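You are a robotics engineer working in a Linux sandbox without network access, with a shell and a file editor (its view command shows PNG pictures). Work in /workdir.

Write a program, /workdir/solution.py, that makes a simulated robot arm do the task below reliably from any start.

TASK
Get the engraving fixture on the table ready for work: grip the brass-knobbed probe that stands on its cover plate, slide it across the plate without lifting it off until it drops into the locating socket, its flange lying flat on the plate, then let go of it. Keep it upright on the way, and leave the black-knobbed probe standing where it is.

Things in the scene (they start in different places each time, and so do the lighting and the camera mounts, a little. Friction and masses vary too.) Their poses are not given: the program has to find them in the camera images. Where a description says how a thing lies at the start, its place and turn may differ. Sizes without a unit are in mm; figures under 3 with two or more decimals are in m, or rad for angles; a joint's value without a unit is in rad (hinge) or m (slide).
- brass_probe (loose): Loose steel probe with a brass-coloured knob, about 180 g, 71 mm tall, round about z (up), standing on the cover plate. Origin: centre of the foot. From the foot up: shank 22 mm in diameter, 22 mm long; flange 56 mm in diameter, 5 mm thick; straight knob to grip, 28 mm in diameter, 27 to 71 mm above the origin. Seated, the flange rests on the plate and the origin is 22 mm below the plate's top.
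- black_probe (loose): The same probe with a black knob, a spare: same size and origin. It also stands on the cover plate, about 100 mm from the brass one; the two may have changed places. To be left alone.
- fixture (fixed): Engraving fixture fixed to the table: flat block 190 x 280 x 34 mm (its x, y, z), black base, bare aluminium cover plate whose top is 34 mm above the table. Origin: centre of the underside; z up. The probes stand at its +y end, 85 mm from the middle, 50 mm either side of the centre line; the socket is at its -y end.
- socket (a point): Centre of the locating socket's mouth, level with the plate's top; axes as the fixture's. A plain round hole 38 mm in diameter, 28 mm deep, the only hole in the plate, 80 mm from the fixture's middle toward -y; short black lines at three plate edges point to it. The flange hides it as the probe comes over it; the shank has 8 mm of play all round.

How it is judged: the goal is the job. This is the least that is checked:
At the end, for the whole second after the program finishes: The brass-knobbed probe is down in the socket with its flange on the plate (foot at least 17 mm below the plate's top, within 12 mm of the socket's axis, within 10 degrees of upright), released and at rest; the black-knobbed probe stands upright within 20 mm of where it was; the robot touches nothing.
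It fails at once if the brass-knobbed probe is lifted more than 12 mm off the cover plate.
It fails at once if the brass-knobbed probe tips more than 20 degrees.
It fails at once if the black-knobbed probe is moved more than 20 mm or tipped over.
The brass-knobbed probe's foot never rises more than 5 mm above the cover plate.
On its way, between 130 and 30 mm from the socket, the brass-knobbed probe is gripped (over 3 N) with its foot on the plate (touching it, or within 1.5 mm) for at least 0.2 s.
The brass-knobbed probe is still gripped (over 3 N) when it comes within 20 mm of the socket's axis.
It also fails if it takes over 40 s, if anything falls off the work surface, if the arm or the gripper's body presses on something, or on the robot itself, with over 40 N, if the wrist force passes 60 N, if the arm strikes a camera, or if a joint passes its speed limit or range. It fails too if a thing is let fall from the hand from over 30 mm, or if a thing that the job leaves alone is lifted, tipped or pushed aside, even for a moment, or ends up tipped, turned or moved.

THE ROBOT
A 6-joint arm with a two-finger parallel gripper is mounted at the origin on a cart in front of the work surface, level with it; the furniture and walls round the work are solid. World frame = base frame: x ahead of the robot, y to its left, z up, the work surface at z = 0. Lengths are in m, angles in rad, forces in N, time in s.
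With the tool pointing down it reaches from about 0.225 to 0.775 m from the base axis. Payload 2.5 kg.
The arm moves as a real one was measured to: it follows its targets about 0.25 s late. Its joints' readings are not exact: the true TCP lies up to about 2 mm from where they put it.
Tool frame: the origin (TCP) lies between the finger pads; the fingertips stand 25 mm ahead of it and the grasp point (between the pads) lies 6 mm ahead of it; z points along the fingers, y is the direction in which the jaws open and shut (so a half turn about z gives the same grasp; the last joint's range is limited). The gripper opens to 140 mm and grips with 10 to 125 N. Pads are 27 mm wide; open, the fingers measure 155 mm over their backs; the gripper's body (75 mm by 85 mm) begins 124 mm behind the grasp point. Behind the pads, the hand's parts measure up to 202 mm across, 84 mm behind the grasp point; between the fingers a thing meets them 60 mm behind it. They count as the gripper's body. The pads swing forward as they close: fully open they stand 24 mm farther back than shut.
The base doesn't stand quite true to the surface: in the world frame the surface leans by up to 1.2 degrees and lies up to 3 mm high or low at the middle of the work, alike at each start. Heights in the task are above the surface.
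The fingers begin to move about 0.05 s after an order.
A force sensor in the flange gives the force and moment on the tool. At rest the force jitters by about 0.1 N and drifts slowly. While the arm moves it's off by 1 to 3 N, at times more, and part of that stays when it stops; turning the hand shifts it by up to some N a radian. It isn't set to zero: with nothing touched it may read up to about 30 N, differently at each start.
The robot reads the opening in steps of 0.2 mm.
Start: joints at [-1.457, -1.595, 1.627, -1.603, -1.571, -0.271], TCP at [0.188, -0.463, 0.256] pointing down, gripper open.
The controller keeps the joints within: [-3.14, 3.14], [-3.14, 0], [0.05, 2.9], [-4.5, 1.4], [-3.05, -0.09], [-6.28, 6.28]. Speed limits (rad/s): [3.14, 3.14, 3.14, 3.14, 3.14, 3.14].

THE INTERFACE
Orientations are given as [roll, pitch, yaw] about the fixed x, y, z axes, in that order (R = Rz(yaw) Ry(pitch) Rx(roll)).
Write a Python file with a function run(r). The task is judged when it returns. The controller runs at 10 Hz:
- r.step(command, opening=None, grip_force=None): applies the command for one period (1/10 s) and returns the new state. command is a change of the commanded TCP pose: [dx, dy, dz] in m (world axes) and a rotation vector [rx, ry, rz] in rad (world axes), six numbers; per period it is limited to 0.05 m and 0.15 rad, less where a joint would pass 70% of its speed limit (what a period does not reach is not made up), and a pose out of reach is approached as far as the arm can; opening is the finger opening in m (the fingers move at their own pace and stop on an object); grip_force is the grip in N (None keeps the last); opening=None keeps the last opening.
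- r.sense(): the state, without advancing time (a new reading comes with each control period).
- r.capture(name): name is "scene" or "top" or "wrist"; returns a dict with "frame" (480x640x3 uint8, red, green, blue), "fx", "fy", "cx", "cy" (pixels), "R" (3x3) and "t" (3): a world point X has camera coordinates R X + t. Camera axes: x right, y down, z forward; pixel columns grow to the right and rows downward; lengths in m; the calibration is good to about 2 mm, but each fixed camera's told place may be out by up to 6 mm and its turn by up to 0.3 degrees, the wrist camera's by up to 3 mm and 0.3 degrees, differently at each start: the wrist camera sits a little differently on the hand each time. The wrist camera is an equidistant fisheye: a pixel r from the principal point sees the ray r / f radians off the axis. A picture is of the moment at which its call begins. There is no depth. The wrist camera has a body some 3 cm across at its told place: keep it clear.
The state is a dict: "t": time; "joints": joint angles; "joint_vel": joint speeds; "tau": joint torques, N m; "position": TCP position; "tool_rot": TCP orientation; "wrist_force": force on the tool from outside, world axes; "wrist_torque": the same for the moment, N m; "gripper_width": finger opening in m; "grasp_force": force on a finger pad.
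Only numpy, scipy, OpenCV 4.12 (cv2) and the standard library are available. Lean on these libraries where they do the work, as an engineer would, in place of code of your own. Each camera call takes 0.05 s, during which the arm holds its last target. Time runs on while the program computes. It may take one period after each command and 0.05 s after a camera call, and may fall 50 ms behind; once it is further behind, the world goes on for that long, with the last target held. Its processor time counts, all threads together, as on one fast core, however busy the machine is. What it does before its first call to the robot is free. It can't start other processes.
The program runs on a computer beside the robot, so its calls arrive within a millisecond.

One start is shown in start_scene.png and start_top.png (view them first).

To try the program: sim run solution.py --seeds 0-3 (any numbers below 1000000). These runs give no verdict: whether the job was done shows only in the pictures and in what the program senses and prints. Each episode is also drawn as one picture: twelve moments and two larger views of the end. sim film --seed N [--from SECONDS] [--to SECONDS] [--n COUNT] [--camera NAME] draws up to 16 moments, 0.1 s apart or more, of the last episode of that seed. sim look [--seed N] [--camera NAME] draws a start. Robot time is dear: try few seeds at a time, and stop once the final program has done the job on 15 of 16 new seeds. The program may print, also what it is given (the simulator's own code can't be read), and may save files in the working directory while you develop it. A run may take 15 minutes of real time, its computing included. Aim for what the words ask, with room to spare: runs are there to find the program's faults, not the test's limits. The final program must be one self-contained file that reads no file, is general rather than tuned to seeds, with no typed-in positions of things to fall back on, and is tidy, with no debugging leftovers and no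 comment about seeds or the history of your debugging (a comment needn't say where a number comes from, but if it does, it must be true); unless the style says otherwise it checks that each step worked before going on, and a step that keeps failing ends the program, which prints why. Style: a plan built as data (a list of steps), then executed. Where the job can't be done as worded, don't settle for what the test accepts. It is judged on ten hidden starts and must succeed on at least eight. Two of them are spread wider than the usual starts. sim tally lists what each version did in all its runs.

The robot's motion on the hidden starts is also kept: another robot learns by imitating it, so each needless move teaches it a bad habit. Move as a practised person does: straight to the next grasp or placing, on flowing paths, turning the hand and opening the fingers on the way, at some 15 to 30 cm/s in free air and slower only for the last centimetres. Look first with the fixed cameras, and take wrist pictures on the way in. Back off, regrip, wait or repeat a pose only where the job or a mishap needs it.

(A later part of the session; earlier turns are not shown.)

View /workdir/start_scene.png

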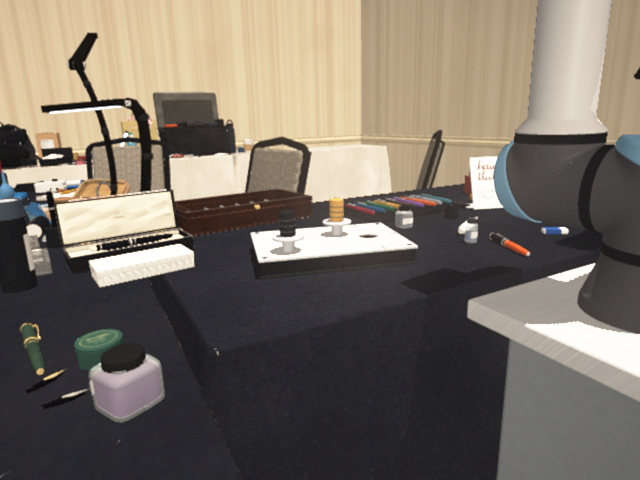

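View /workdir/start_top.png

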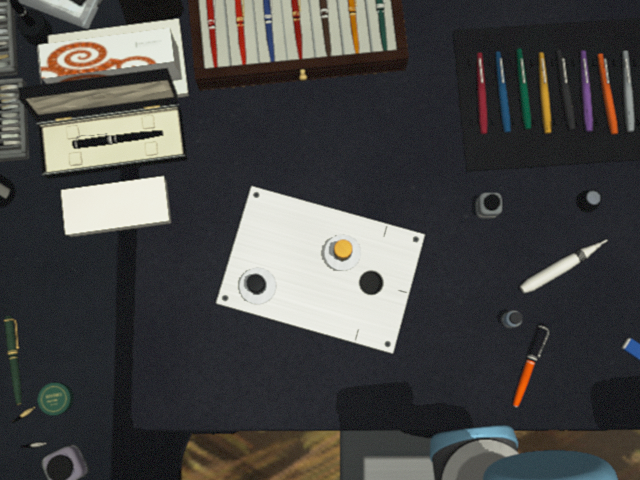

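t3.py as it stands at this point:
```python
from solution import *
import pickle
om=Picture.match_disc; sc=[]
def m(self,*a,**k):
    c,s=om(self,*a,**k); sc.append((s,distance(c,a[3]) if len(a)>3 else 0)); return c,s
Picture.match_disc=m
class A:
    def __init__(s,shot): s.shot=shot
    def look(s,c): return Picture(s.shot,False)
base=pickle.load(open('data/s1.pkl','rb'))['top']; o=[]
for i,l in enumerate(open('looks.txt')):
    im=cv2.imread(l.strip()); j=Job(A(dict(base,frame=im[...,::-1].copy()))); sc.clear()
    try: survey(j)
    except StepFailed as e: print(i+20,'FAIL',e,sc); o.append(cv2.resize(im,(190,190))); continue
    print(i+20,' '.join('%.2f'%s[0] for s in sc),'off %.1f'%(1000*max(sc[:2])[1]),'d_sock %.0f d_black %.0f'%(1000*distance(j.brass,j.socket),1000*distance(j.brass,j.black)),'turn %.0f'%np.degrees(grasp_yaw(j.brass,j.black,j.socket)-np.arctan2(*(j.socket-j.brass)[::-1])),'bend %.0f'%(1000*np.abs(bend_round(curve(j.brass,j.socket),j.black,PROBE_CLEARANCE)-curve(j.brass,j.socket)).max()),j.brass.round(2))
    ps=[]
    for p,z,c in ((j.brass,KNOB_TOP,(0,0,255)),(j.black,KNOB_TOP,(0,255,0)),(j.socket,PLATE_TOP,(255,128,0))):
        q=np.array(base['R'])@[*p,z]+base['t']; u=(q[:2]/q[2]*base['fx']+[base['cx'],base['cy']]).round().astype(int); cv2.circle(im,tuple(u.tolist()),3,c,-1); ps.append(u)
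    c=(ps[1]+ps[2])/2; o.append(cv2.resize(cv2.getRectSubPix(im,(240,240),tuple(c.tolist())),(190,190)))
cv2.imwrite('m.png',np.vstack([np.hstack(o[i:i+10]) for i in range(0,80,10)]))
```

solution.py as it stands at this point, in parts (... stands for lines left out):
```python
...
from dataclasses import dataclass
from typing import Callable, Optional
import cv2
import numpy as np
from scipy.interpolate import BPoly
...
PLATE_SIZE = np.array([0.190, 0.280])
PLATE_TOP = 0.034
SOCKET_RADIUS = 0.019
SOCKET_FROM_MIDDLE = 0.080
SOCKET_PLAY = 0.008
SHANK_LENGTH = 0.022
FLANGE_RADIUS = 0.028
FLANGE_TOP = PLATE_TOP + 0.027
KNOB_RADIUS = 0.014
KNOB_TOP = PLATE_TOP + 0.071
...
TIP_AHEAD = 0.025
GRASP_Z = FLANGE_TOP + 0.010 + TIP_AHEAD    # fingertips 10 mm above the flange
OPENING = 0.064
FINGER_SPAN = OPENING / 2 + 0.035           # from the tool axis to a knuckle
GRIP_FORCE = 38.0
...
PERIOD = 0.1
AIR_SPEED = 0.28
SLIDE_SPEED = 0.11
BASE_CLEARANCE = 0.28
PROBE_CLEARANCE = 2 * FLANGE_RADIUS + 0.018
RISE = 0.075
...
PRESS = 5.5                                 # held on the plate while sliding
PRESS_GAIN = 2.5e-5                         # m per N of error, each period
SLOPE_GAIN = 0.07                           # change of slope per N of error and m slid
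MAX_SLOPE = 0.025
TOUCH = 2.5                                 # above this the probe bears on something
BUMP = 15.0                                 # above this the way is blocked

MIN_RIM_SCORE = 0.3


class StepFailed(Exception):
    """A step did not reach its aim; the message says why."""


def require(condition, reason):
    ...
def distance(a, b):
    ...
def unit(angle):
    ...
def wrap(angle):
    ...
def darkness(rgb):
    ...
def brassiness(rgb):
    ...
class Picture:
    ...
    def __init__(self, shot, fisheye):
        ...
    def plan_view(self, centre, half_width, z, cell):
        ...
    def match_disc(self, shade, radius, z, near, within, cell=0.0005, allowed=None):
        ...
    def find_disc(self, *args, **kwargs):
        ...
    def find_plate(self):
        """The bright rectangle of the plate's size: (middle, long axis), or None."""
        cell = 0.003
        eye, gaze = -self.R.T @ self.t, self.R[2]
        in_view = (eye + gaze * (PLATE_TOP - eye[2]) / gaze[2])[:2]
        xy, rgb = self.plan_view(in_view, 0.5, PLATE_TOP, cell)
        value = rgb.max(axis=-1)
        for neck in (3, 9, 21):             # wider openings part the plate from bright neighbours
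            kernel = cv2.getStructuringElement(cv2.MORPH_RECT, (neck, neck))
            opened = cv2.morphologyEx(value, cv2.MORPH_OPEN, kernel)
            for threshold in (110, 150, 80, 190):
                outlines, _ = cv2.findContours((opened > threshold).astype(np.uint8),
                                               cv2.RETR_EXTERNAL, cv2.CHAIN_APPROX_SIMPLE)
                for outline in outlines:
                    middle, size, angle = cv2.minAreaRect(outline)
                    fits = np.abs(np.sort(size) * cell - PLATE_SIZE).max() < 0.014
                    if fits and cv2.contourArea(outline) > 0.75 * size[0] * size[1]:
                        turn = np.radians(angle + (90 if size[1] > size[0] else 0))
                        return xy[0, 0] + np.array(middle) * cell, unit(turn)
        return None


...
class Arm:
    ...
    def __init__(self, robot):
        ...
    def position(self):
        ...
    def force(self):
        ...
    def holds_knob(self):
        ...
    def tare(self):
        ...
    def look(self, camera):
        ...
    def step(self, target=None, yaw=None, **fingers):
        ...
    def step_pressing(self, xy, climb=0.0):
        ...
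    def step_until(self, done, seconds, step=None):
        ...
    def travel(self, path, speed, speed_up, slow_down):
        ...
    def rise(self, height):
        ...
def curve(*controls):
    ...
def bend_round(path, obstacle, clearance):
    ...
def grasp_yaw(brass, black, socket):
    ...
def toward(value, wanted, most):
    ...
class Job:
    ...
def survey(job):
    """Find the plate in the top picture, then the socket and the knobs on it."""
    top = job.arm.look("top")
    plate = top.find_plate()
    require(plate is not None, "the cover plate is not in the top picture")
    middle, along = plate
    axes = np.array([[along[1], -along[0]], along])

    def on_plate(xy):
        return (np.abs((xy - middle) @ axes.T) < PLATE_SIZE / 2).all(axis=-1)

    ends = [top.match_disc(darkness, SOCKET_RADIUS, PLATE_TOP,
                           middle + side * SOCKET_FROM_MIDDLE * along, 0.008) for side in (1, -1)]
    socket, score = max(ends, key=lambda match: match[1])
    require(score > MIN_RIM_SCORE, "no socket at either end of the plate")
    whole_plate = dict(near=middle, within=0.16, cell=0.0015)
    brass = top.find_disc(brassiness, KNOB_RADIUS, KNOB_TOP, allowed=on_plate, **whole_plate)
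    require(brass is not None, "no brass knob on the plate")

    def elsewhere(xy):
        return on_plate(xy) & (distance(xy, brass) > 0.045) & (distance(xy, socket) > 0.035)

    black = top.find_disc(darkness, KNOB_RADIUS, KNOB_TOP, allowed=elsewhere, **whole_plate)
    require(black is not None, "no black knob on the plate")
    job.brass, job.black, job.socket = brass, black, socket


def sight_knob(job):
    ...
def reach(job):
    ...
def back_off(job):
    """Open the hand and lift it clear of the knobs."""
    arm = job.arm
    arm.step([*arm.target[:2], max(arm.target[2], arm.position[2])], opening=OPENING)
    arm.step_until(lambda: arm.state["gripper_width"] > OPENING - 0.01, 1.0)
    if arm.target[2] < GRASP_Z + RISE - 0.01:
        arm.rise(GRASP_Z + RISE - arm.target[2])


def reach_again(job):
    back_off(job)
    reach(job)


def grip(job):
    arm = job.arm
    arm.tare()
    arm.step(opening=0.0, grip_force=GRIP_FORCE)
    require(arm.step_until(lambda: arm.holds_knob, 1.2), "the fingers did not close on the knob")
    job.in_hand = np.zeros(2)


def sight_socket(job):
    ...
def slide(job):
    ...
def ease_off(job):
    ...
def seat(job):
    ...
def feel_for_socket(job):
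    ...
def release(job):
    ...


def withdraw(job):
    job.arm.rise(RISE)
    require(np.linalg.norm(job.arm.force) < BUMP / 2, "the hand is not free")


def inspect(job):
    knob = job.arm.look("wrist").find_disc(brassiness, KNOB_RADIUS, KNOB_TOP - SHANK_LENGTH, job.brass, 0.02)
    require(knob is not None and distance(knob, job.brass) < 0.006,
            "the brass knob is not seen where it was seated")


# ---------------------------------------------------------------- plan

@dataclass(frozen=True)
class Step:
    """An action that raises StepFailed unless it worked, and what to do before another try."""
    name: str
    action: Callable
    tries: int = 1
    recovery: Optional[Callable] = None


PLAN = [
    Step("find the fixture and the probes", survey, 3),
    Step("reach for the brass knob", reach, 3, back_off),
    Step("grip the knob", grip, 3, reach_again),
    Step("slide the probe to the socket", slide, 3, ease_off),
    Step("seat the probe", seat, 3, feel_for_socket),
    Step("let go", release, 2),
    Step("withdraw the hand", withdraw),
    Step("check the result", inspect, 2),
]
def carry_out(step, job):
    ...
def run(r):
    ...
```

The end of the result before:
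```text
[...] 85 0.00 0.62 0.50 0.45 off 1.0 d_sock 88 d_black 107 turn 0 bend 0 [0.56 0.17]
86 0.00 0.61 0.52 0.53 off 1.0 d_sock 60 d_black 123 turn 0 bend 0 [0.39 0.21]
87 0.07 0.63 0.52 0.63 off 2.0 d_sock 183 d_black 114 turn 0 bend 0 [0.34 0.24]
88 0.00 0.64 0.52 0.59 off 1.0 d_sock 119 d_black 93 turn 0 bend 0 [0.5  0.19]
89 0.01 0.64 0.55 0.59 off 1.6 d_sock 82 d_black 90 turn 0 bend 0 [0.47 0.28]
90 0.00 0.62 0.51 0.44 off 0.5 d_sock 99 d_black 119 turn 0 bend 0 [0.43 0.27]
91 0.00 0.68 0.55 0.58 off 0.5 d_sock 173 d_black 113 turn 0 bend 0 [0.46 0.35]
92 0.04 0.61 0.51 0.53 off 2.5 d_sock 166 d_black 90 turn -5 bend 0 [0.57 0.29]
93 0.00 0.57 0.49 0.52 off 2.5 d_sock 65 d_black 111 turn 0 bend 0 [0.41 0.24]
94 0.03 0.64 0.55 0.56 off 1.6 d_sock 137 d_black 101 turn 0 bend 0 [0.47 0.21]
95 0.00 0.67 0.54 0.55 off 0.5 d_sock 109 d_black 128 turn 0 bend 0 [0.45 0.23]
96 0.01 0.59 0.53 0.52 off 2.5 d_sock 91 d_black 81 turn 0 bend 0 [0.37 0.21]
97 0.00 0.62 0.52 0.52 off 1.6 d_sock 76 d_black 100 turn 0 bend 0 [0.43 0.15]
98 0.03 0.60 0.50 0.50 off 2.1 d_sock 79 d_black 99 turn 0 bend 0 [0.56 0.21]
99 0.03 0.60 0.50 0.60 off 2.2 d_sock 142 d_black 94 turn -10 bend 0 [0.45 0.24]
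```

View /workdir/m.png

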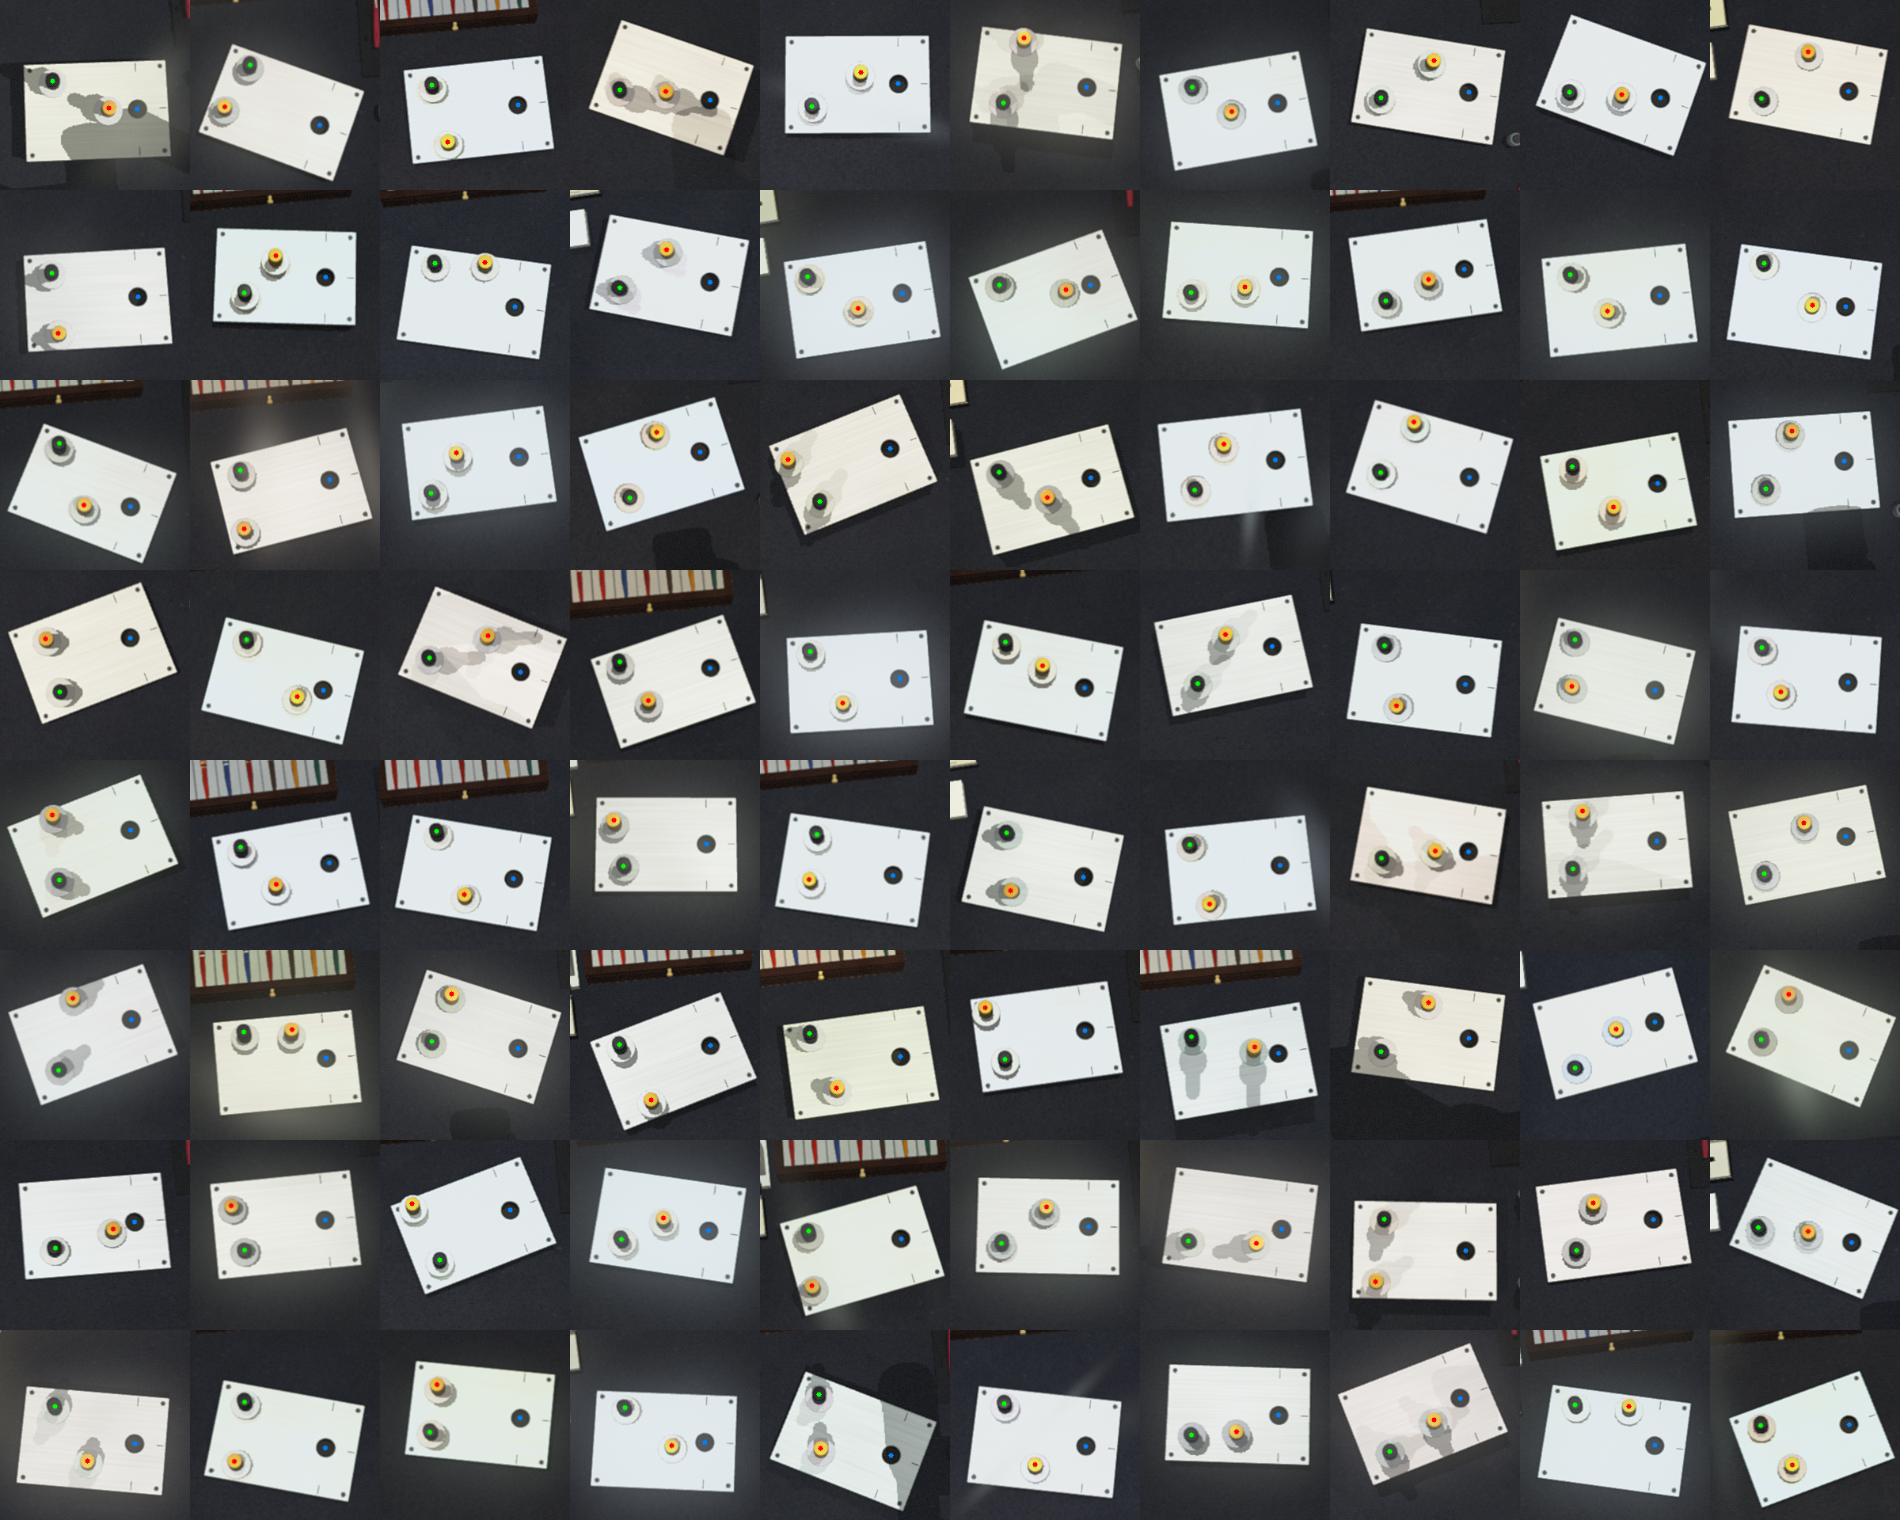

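```bash
cd /workdir; python3 - <<'E'
s=open('solution.py').read()
def rep(a,b):
    global s
    assert s.count(a)==1,a
    s=s.replace(a,b)
rep("MIN_RIM_SCORE = 0.3","# Vision.\nMIN_RIM_SCORE = 0.25")
rep("PLATE_SIZE).max() < 0.014","PLATE_SIZE).max() < 0.02")
rep("along, 0.008)","along, 0.014)")
rep('''    """Open the hand and lift it clear of the knobs."""
    arm = job.arm
    arm.step([*arm.target[:2], max(arm.target[2], arm.position[2])], opening=OPENING)
    arm.step_until(lambda: arm.state["gripper_width"] > OPENING - 0.01, 1.0)
''','''    """Stop, open the hand and lift it clear of the knobs."""
    arm = job.arm
    here = arm.position
    arm.step_until(lambda: distance(arm.target, here) < 0.001 and arm.state["gripper_width"] > OPENING - 0.01,
                   1.0, lambda: arm.step(toward(arm.target, here, 0.03), opening=OPENING))
''')
rep('''def grip(job):
''','''def grip(job):
    """Close on the knob; forces count from here, with the hand still and empty."""
''')
rep('''def inspect(job):
''','''def inspect(job):
    """See that the probe stayed seated when the hand left it."""
''')
open('solution.py','w').write(s)
E
python3 t3.py | grep -c FAIL
python3 -c "
from solution import *
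b,k,s=np.array([-.06,.12]),np.array([0,.05]),np.array([0,-.08])
p=bend_round(curve(b,s),k,PROBE_CLEARANCE);print(distance(p,k).min(),p[:,0].min())
p=bend_round(curve([.188,-.463,.256],[.25,.4,.256],[.25,.4,.17],[.25,.4,.096]),(0,0),BASE_CLEARANCE);print(distance(p[:,:2],(0,0)).min(),p[-1])"
cat solution.py wrap.txt > dev.py; sim run dev.py --seeds 20,58,76,79 | grep -v ' T '
cat solution.py wrap.txt > fault.py; cat >> fault.py <<'E'
_n=[]
def g2(job):
    grip(job); _n.append(1); require(len(_n)>1,'injected')
PLAN[2]=Step("grip the knob", g2, 3, reach_again)
E
sim run fault.py --seeds 25| grep -v ' T '
```

```text
0
0.07557204927780165 -0.07562485795813237
0.2811791783754249 [0.25  0.4   0.096]
seed 20: ran (8.85 s, 0.05 s of it while the program computed)
  peaks (forces smoothed over 0.04 s; joint_speed as a share of its limit): {'wrist_N': 7.43, 'joint_speed': 0.3}
  printed:
    0.10 find the fixture and the probes True [ 187.7 -463.4  256.2] [0. 0. 0.] None
      2.75 W brassiness [462.  136.1] 0.52
      2.90 W brassiness [462.  136.1] 0.56
      3.05 W brassiness [462.5 136.1] 0.58
    3.65 reach for the brass knob True [462.5 136.   97.3] [-0.2 -0.6 -0.4] None
    3.95 grip the knob True [462.8 136.1  96.5] [-1.7 -0.3  6.5] [0. 0.]
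      4.10 W darkness [470.6  78.1] 0.69
      4.10 W brassiness [462.8 135.5] 0.53
    5.20 slide the probe to the socket True [470.1  81.4  96.1] [-0.5 -0.3 -2.1] [ 0.  -0.5]
    6.50 seat the probe True [470.6  78.6  74.8] [-1.6  0.2  4.1] [ 0.  -0.5]
    6.70 let go True [470.6  78.6  74.3] [-0.4 -0.1 -0.1] [ 0.  -0.5]
    7.50 withdraw the hand True [471.1  78.6 141.4] [-0.3  0.1  0.4] [ 0.  -0.5]
      7.55 W brassiness [470.1  79.1] 0.59
    7.55 check the result True [471.1  78.6 141.4] [-0.3  0.1  0.4] [ 0.  -0.5]
    Done: the brass probe is seated in the socket.
    /workdir/data/r4202101.pkl
seed 58: ran (10.25 s, 0.05 s of it while the program computed)
  peaks (forces smoothed over 0.04 s; joint_speed as a share of its limit): {'wrist_N': 8.09, 'joint_speed': 0.31}
  printed:
    0.10 find the fixture and the probes True [ 187.7 -463.4  256.2] [0. 0. 0.] None
      3.35 W brassiness [451.8 302. ] 0.51
      3.50 W brassiness [452.3 302.5] 0.52
      3.65 W brassiness [452.8 302.5] 0.53
    4.15 reach for the brass knob True [452.7 302.3  97.8] [-0.3 -0.2  0.4] None
    4.45 grip the knob True [453.1 302.6  96.5] [-0.9 -0.3  5.7] [0. 0.]
      5.60 W darkness [457.2 147.1] 0.66
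      5.60 W brassiness [456.6 233. ] 0.52
    6.60 slide the probe to the socket True [456.5 149.7  96.3] [-0.4  0.3 -2.1] [0.5 0. ]
    7.90 seat the probe True [456.7 147.1  75. ] [-1.1 -0.1  2.6] [0.5 0. ]
    8.10 let go True [456.7 147.1  74.6] [-0.   0.6  0.3] [0.5 0. ]
    8.90 withdraw the hand True [457.1 147.1 141.7] [-0.2 -0.3  0.4] [0.5 0. ]
      8.95 W brassiness [456.7 148.1] 0.54
    8.95 check the result True [457.1 147.1 141.7] [-0.2 -0.3  0.4] [0.5 0. ]
    Done: the brass probe is seated in the socket.
    /workdir/data/r4202788.pkl
seed 76: ran (9.06 s, 0.06 s of it while the program computed)
  peaks (forces smoothed over 0.04 s; joint_speed as a share of its limit): {'wrist_N': 6.78, 'joint_speed': 0.28}
  printed:
    0.11 find the fixture and the probes True [ 187.7 -463.4  256.2] [0. 0. 0.] None
      3.26 W brassiness [594.  184.4] 0.62
      3.41 W brassiness [594.  183.9] 0.63
      3.56 W brassiness [594.  183.4] 0.59
    4.06 reach for the brass knob True [593.9 183.5  97.3] [ 0.1 -0.9 -0.2] None
    4.36 grip the knob True [594.1 183.4  96.4] [-1.  -0.5  3.2] [0. 0.]
      4.51 W darkness [598.3 135.2] 0.70
      4.51 W brassiness [595.1 182.9] 0.61
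    5.51 slide the probe to the socket True [597.  138.1  95.5] [ 0.1 -0.7 -1.8] [ 1.  -0.5]
    6.71 seat the probe True [597.4 135.7  74.7] [-1.4 -0.3  4.8] [ 1.  -0.5]
    6.91 let go True [597.3 135.7  74. ] [ 0.3 -0.4 -0.6] [ 1.  -0.5]
    7.71 withdraw the hand True [597.7 135.7 141.1] [-0.4 -0.3 -0.7] [ 1.  -0.5]
      7.76 W brassiness [597.9 136.2] 0.64
    7.76 check the result True [597.7 135.7 141.1] [-0.4 -0.3 -0.7] [ 1.  -0.5]
    Done: the brass probe is seated in the socket.
    /workdir/data/r4203590.pkl
seed 79: ran (10.06 s, 0.06 s of it while the program computed)
  peaks (forces smoothed over 0.04 s; joint_speed as a share of its limit): {'wrist_N': 8.88, 'joint_speed': 0.43}
  printed:
    0.11 find the fixture and the probes True [ 187.7 -463.4  256.2] [0. 0. 0.] None
      3.36 W brassiness [585.8 231.5] 0.53
      3.51 W brassiness [585.8 231.5] 0.55
      3.66 W brassiness [586.3 231.5] 0.55
    4.16 reach for the brass knob True [586.1 231.4  97.4] [ 0.6 -0.4 -0.2] None
    4.46 grip the knob True [586.4 231.5  96.4] [-0.5  0.3  4.6] [0. 0.]
      5.51 W darkness [497.5 115. ] 0.72
      5.51 W brassiness [550.8 184.2] 0.58
    6.51 slide the probe to the socket True [499.7 117.9  94.4] [ 0.6  1.1 -1. ] [ 0.  -0.5]
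    7.71 seat the probe True [497.5 115.5  73. ] [-1.3  0.7  4.8] [ 0.  -0.5]
    7.91 let go True [497.5 115.5  72.4] [0.4 0.4 0.7] [ 0.  -0.5]
    8.71 withdraw the hand True [497.9 115.5 139.6] [0.9 1.2 1. ] [ 0.  -0.5]
      8.76 W brassiness [498. 116.] 0.56
    8.76 check the result True [497.9 115.5 139.6] [0.9 1.2 1. ] [ 0.  -0.5]
    Done: the brass probe is seated in the socket.
    /workdir/data/r4201683.pkl
seed 20 drawn, picture: /workdir/pics/film_18_20.png
seed 58 drawn, picture: /workdir/pics/film_18_58.png
seed 76 drawn, picture: /workdir/pics/film_18_76.png
seed 79 drawn, picture: /workdir/pics/film_18_79.png
4 run
seed 25: ran (12.2 s, 0.05 s of it while the program computed)
  peaks (forces smoothed over 0.04 s; joint_speed as a share of its limit): {'wrist_N': 10.71, 'joint_speed': 0.43}
  printed:
    0.10 find the fixture and the probes True [ 187.7 -463.4  256.2] [0. 0. 0.] None
      3.05 W brassiness [515.  193.1] 0.56
      3.20 W brassiness [514.5 192.6] 0.57
      3.35 W brassiness [515.  192.6] 0.58
    3.95 reach for the brass knob True [514.9 192.5  96.9] [-0.  -0.9  0.3] None
    grip the knob, try 1 of 3: injected
      5.40 W brassiness [515.5 193.1] 0.61
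      5.55 W brassiness [515.5 193.1] 0.60
      5.70 W brassiness [515.5 193.1] 0.59
    6.60 grip the knob True [515.6 193.1  96.5] [-1.4 -0.5  4.9] [0. 0.]
      7.65 W darkness [435.7  67.5] 0.72
      7.65 W brassiness [485.3 141.3] 0.58
    8.65 slide the probe to the socket True [436.8  72.1  94.7] [-0.4 -0.4 -2. ] [ 1. -2.]
    9.85 seat the probe True [434.8  69.5  73.5] [-1.5  0.4  4.8] [ 1. -2.]
    10.05 let go True [434.7  69.5  72.8] [0.  0.4 0. ] [ 1. -2.]
    10.85 withdraw the hand True [435.2  69.4 139.9] [ 0.3 -0.1  1.1] [ 1. -2.]
      10.90 W brassiness [435.3  68.5] 0.60
    10.90 check the result True [435.2  69.4 139.9] [ 0.3 -0.1  1.1] [ 1. -2.]
    Done: the brass probe is seated in the socket.
    /workdir/data/r4225292.pkl
seed 25 drawn, picture: /workdir/pics/film_19_25.png
1 run
```

```bash
cd /workdir; sim film --seed 58 --from 3.4 --to 9 --n 12 --camera wrist | tee o.txt; cp $(grep -o '/workdir/pics/[^ ]*png' o.txt | tail -1) m.png
```

View /workdir/m.png

```text
picture: /workdir/pics/part_0_58.png
```

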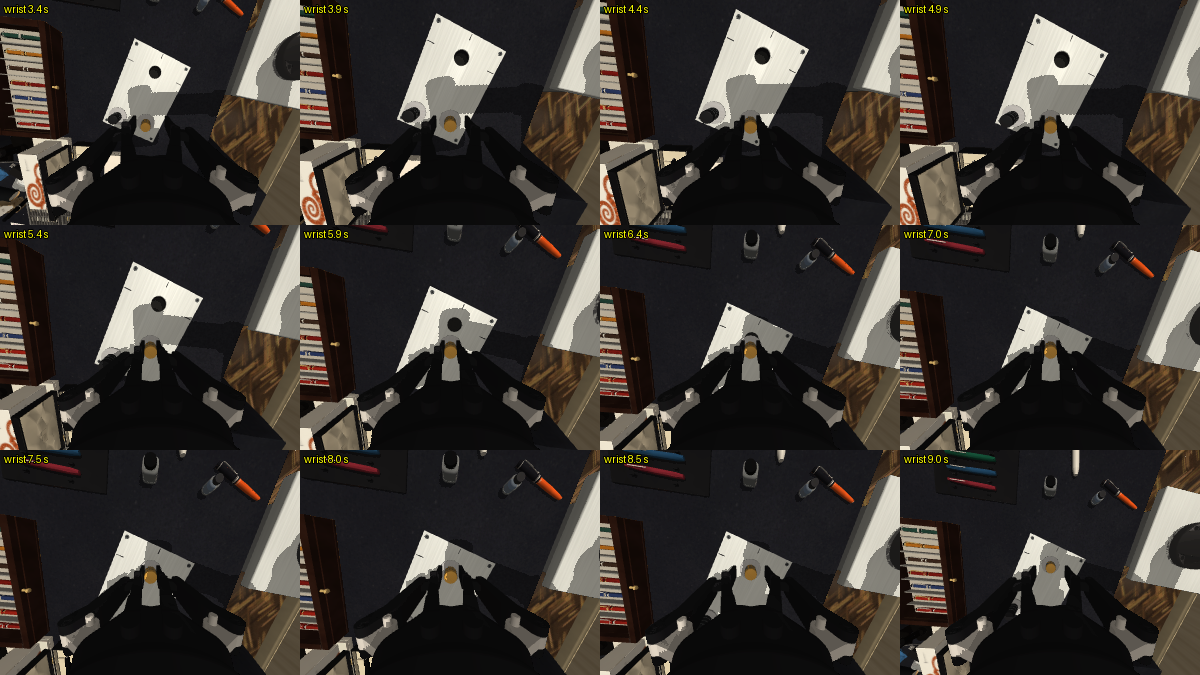

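```bash
cd /workdir; sim run solution.py --seeds 1000-1007 | tee f1.txt | grep -v drawn
```

```text
seed 1000: ran (9.3 s)
  peaks (forces smoothed over 0.04 s; joint_speed as a share of its limit): {'wrist_N': 6.96, 'joint_speed': 0.38}
  printed:
    Done: the brass probe is seated in the socket.
seed 1001: ran (10.6 s)
  peaks (forces smoothed over 0.04 s; joint_speed as a share of its limit): {'wrist_N': 8.85, 'joint_speed': 0.33}
  printed:
    Done: the brass probe is seated in the socket.
seed 1002: ran (10.2 s)
  peaks (forces smoothed over 0.04 s; joint_speed as a share of its limit): {'wrist_N': 7.73, 'joint_speed': 0.27}
  printed:
    Done: the brass probe is seated in the socket.
seed 1003: ran (10.4 s)
  peaks (forces smoothed over 0.04 s; joint_speed as a share of its limit): {'wrist_N': 8.02, 'joint_speed': 0.37}
  printed:
    Done: the brass probe is seated in the socket.
seed 1004: ran (9.0 s)
  peaks (forces smoothed over 0.04 s; joint_speed as a share of its limit): {'wrist_N': 8.31, 'joint_speed': 0.31}
  printed:
    Done: the brass probe is seated in the socket.
seed 1005: ran (9.65 s)
  peaks (forces smoothed over 0.04 s; joint_speed as a share of its limit): {'wrist_N': 7.9, 'joint_speed': 0.24}
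  printed:
    Done: the brass probe is seated in the socket.
seed 1006: ran (10.4 s)
  peaks (forces smoothed over 0.04 s; joint_speed as a share of its limit): {'wrist_N': 8.62, 'joint_speed': 0.4}
  printed:
    Done: the brass probe is seated in the socket.
seed 1007: ran (9.2 s)
  peaks (forces smoothed over 0.04 s; joint_speed as a share of its limit): {'wrist_N': 9.15, 'joint_speed': 0.31}
  printed:
    Done: the brass probe is seated in the socket.
8 run
```

```bash
cd /workdir; sim run solution.py --seeds 1008-1015 | tee f2.txt | grep -v drawn; cat f1.txt f2.txt | grep -o '/workdir/pics/[^ ]*png' > films.txt
python3 -c "
import cv2,numpy as np
F=[cv2.imread(l.strip()) for l in open('films.txt')]
for k in (0,1):
    t=[]
    for f in F[8*k:8*k+8]:
        z=lambda a:cv2.resize(a,(330,330),interpolation=cv2.INTER_CUBIC)
        t.append(np.hstack([z(f[75:165,95:205]),z(f[525:615,995:1105]),z(f[820:970,225:375])]))
    cv2.imwrite(f'm{k}.png',np.vstack([np.hstack(t[i:i+2]) for i in (0,2,4,6)]))"; sim tally
```

View /workdir/m0.png

View /workdir/m1.png

```text
seed 1008: ran (9.3 s)
  peaks (forces smoothed over 0.04 s; joint_speed as a share of its limit): {'wrist_N': 9.81, 'joint_speed': 0.29}
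  printed:
    Done: the brass probe is seated in the socket.
seed 1009: ran (8.7 s)
  peaks (forces smoothed over 0.04 s; joint_speed as a share of its limit): {'wrist_N': 8.85, 'joint_speed': 0.26}
  printed:
    Done: the brass probe is seated in the socket.
seed 1010: ran (9.3 s)
  peaks (forces smoothed over 0.04 s; joint_speed as a share of its limit): {'wrist_N': 8.15, 'joint_speed': 0.24}
  printed:
    Done: the brass probe is seated in the socket.
seed 1011: ran (10.0 s)
  peaks (forces smoothed over 0.04 s; joint_speed as a share of its limit): {'wrist_N': 8.26, 'joint_speed': 0.33}
  printed:
    Done: the brass probe is seated in the socket.
seed 1012: ran (8.6 s)
  peaks (forces smoothed over 0.04 s; joint_speed as a share of its limit): {'wrist_N': 6.12, 'joint_speed': 0.27}
  printed:
    Done: the brass probe is seated in the socket.
seed 1013: ran (10.4 s)
  peaks (forces smoothed over 0.04 s; joint_speed as a share of its limit): {'wrist_N': 8.47, 'joint_speed': 0.37}
  printed:
    Done: the brass probe is seated in the socket.
seed 1014: ran (9.65 s)
  peaks (forces smoothed over 0.04 s; joint_speed as a share of its limit): {'wrist_N': 8.8, 'joint_speed': 0.28}
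  printed:
    Done: the brass probe is seated in the socket.
seed 1015: ran (10.0 s)
  peaks (forces smoothed over 0.04 s; joint_speed as a share of its limit): {'wrist_N': 10.64, 'joint_speed': 0.46}
  printed:
    Done: the brass probe is seated in the socket.
8 run
version 1, grab.py: 4 runs, on seeds 0-3; peak wrist force 0 N, highest fall 0 mm, largest shift of a thing to be left alone 0 mm
version 2, explore.py: 1 runs, on seeds 1; peak wrist force 28 N, highest fall 0 mm, largest shift of a thing to be left alone 0 mm
version 3, dev.py: 4 runs, on seeds 2-5; peak wrist force 9 N, highest fall 0 mm, largest shift of a thing to be left alone 0 mm
version 4, dev.py: 4 runs, on seeds 0,2,6-7; peak wrist force 9 N, highest fall 0 mm, largest shift of a thing to be left alone 0 mm
version 5, fault.py: 1 runs, on seeds 3; peak wrist force 9 N, highest fall 0 mm, largest shift of a thing to be left alone 0 mm
version 6, dev.py: 4 runs, on seeds 20,58,76,79; peak wrist force 9 N, highest fall 0 mm, largest shift of a thing to be left alone 0 mm
version 7, fault.py: 1 runs, on seeds 25; peak wrist force 11 N, highest fall 0 mm, largest shift of a thing to be left alone 0 mm
version 8, solution.py as it stands: 16 runs, on seeds 1000-1015; peak wrist force 11 N, highest fall 0 mm, largest shift of a thing to be left alone 0 mm
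```

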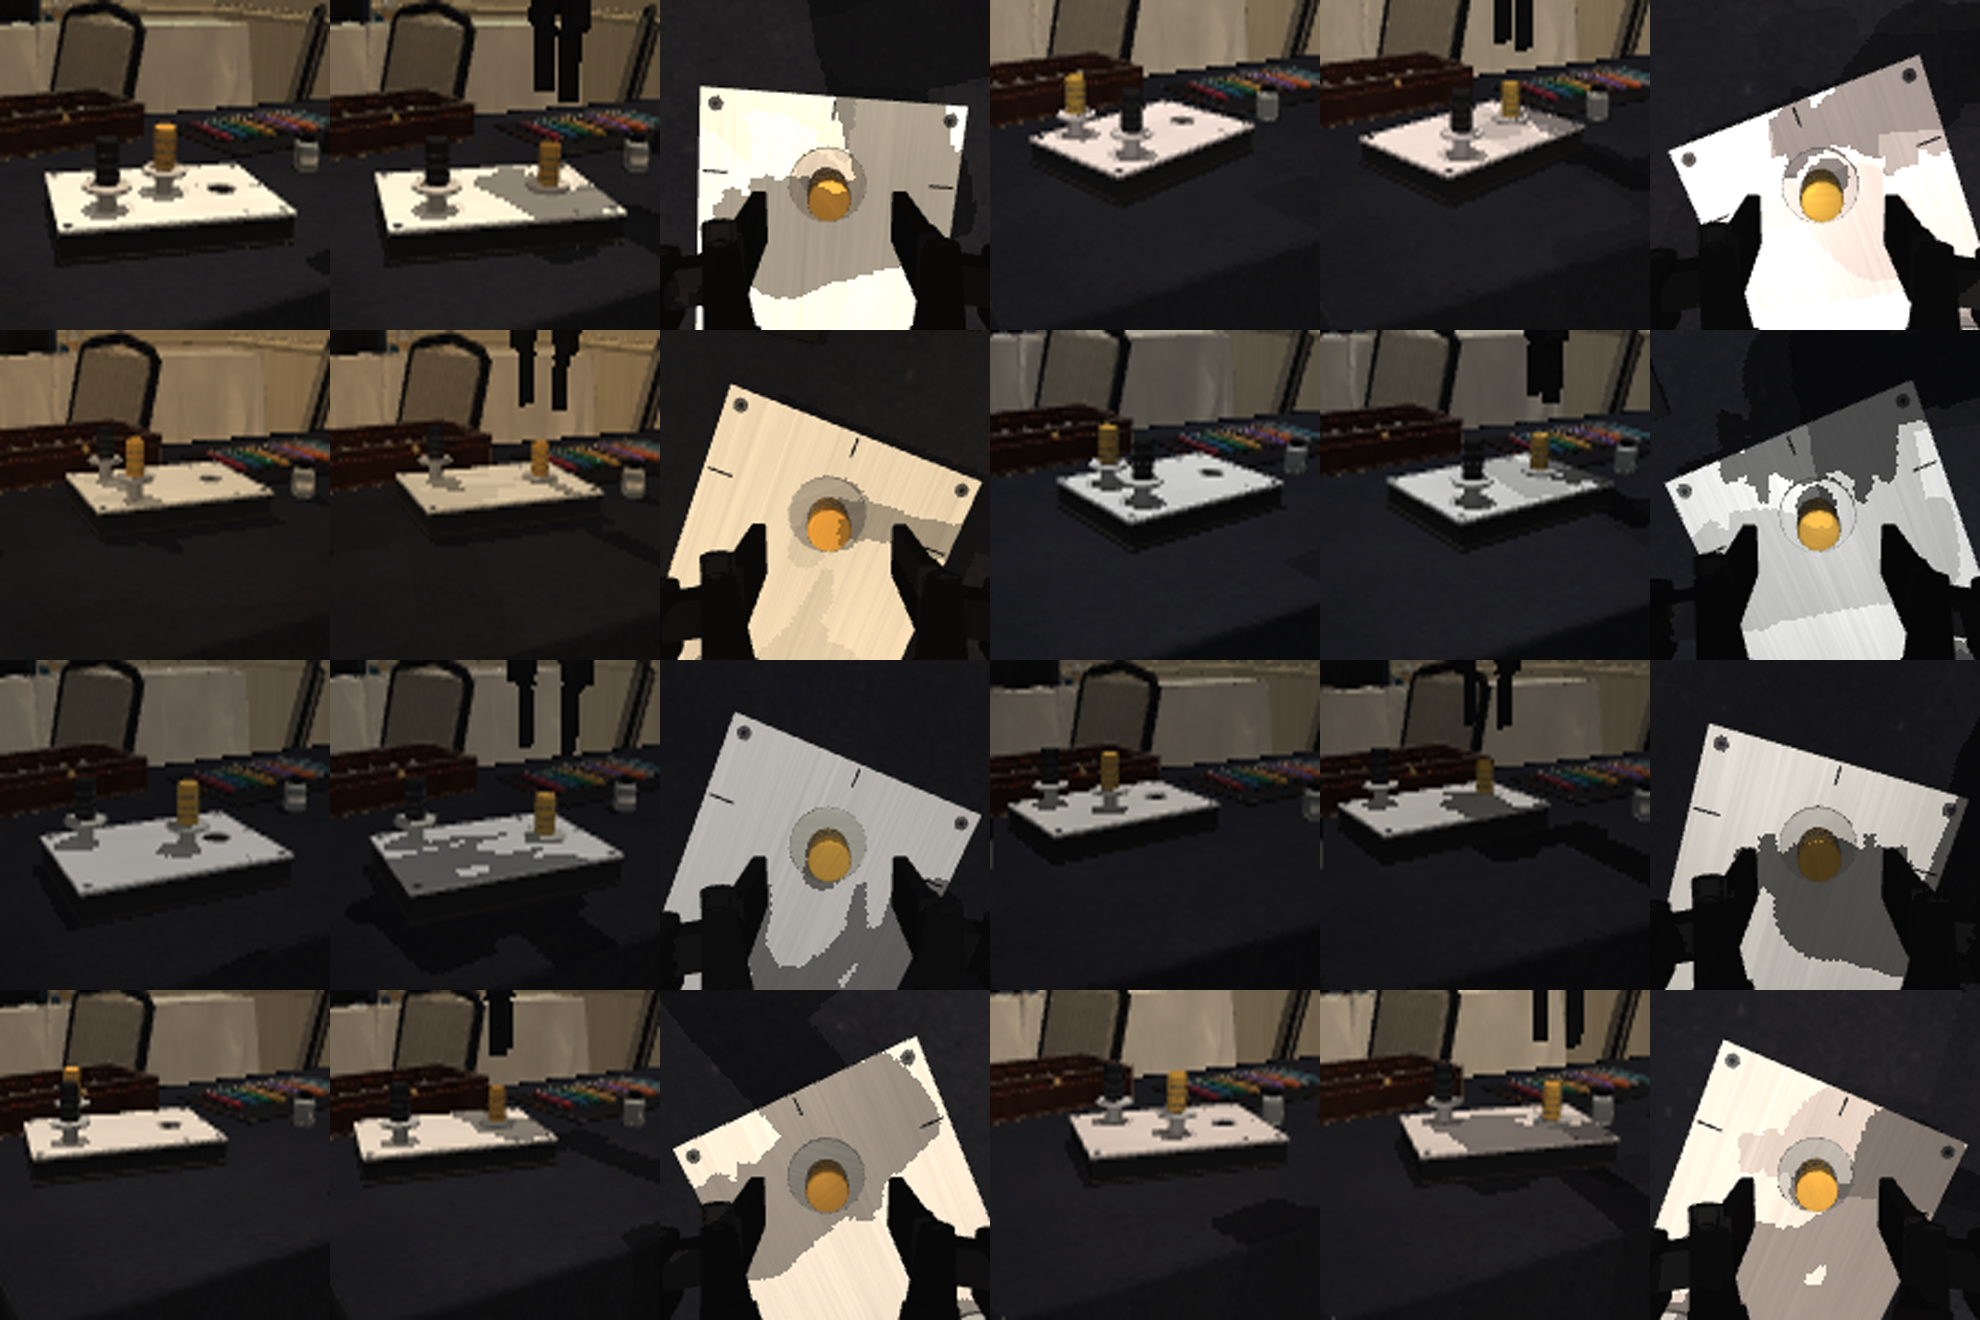

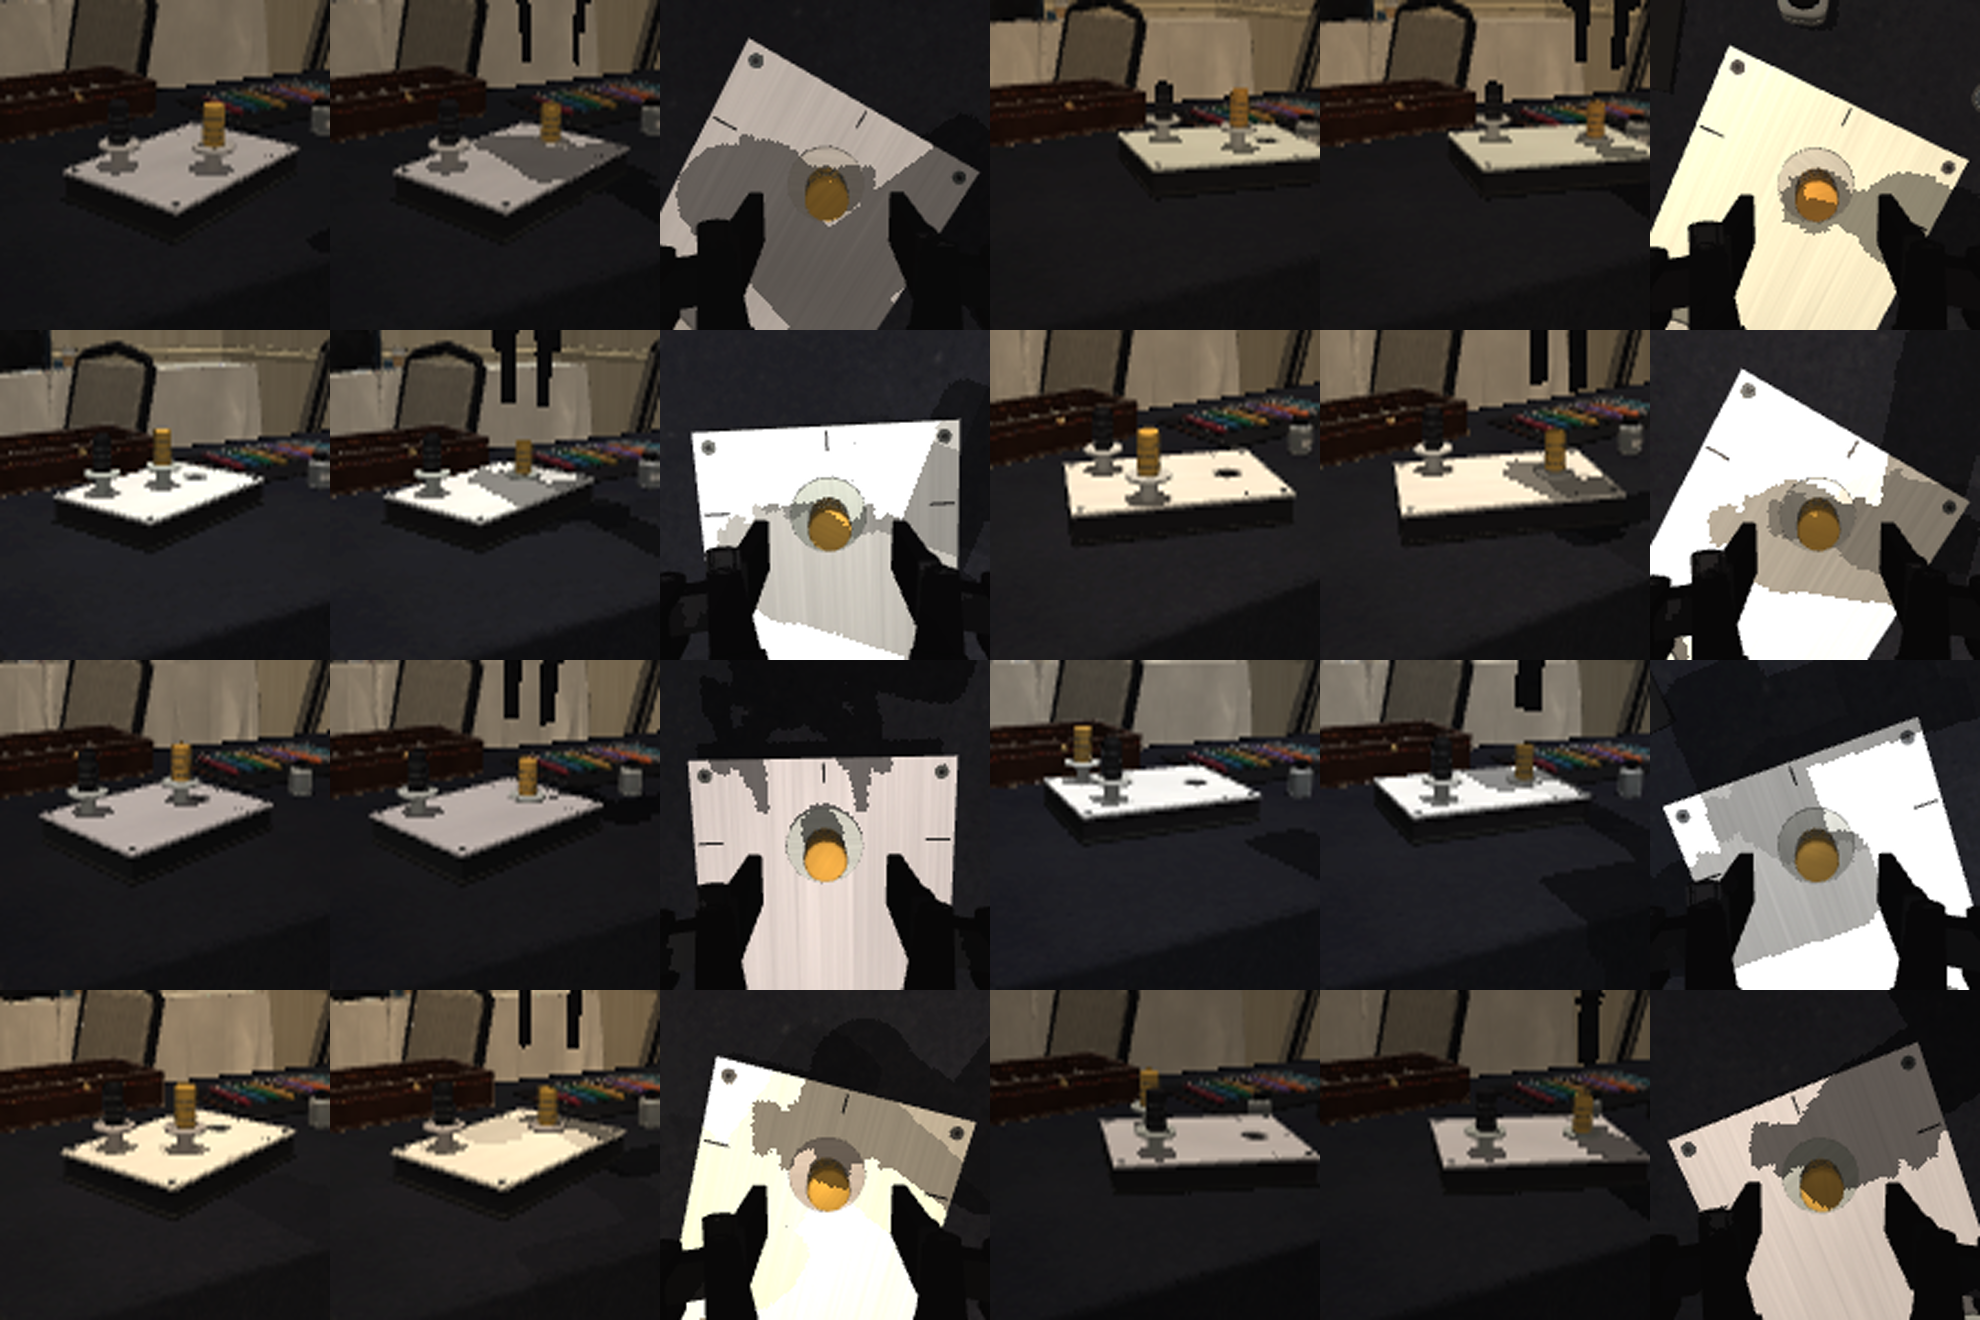

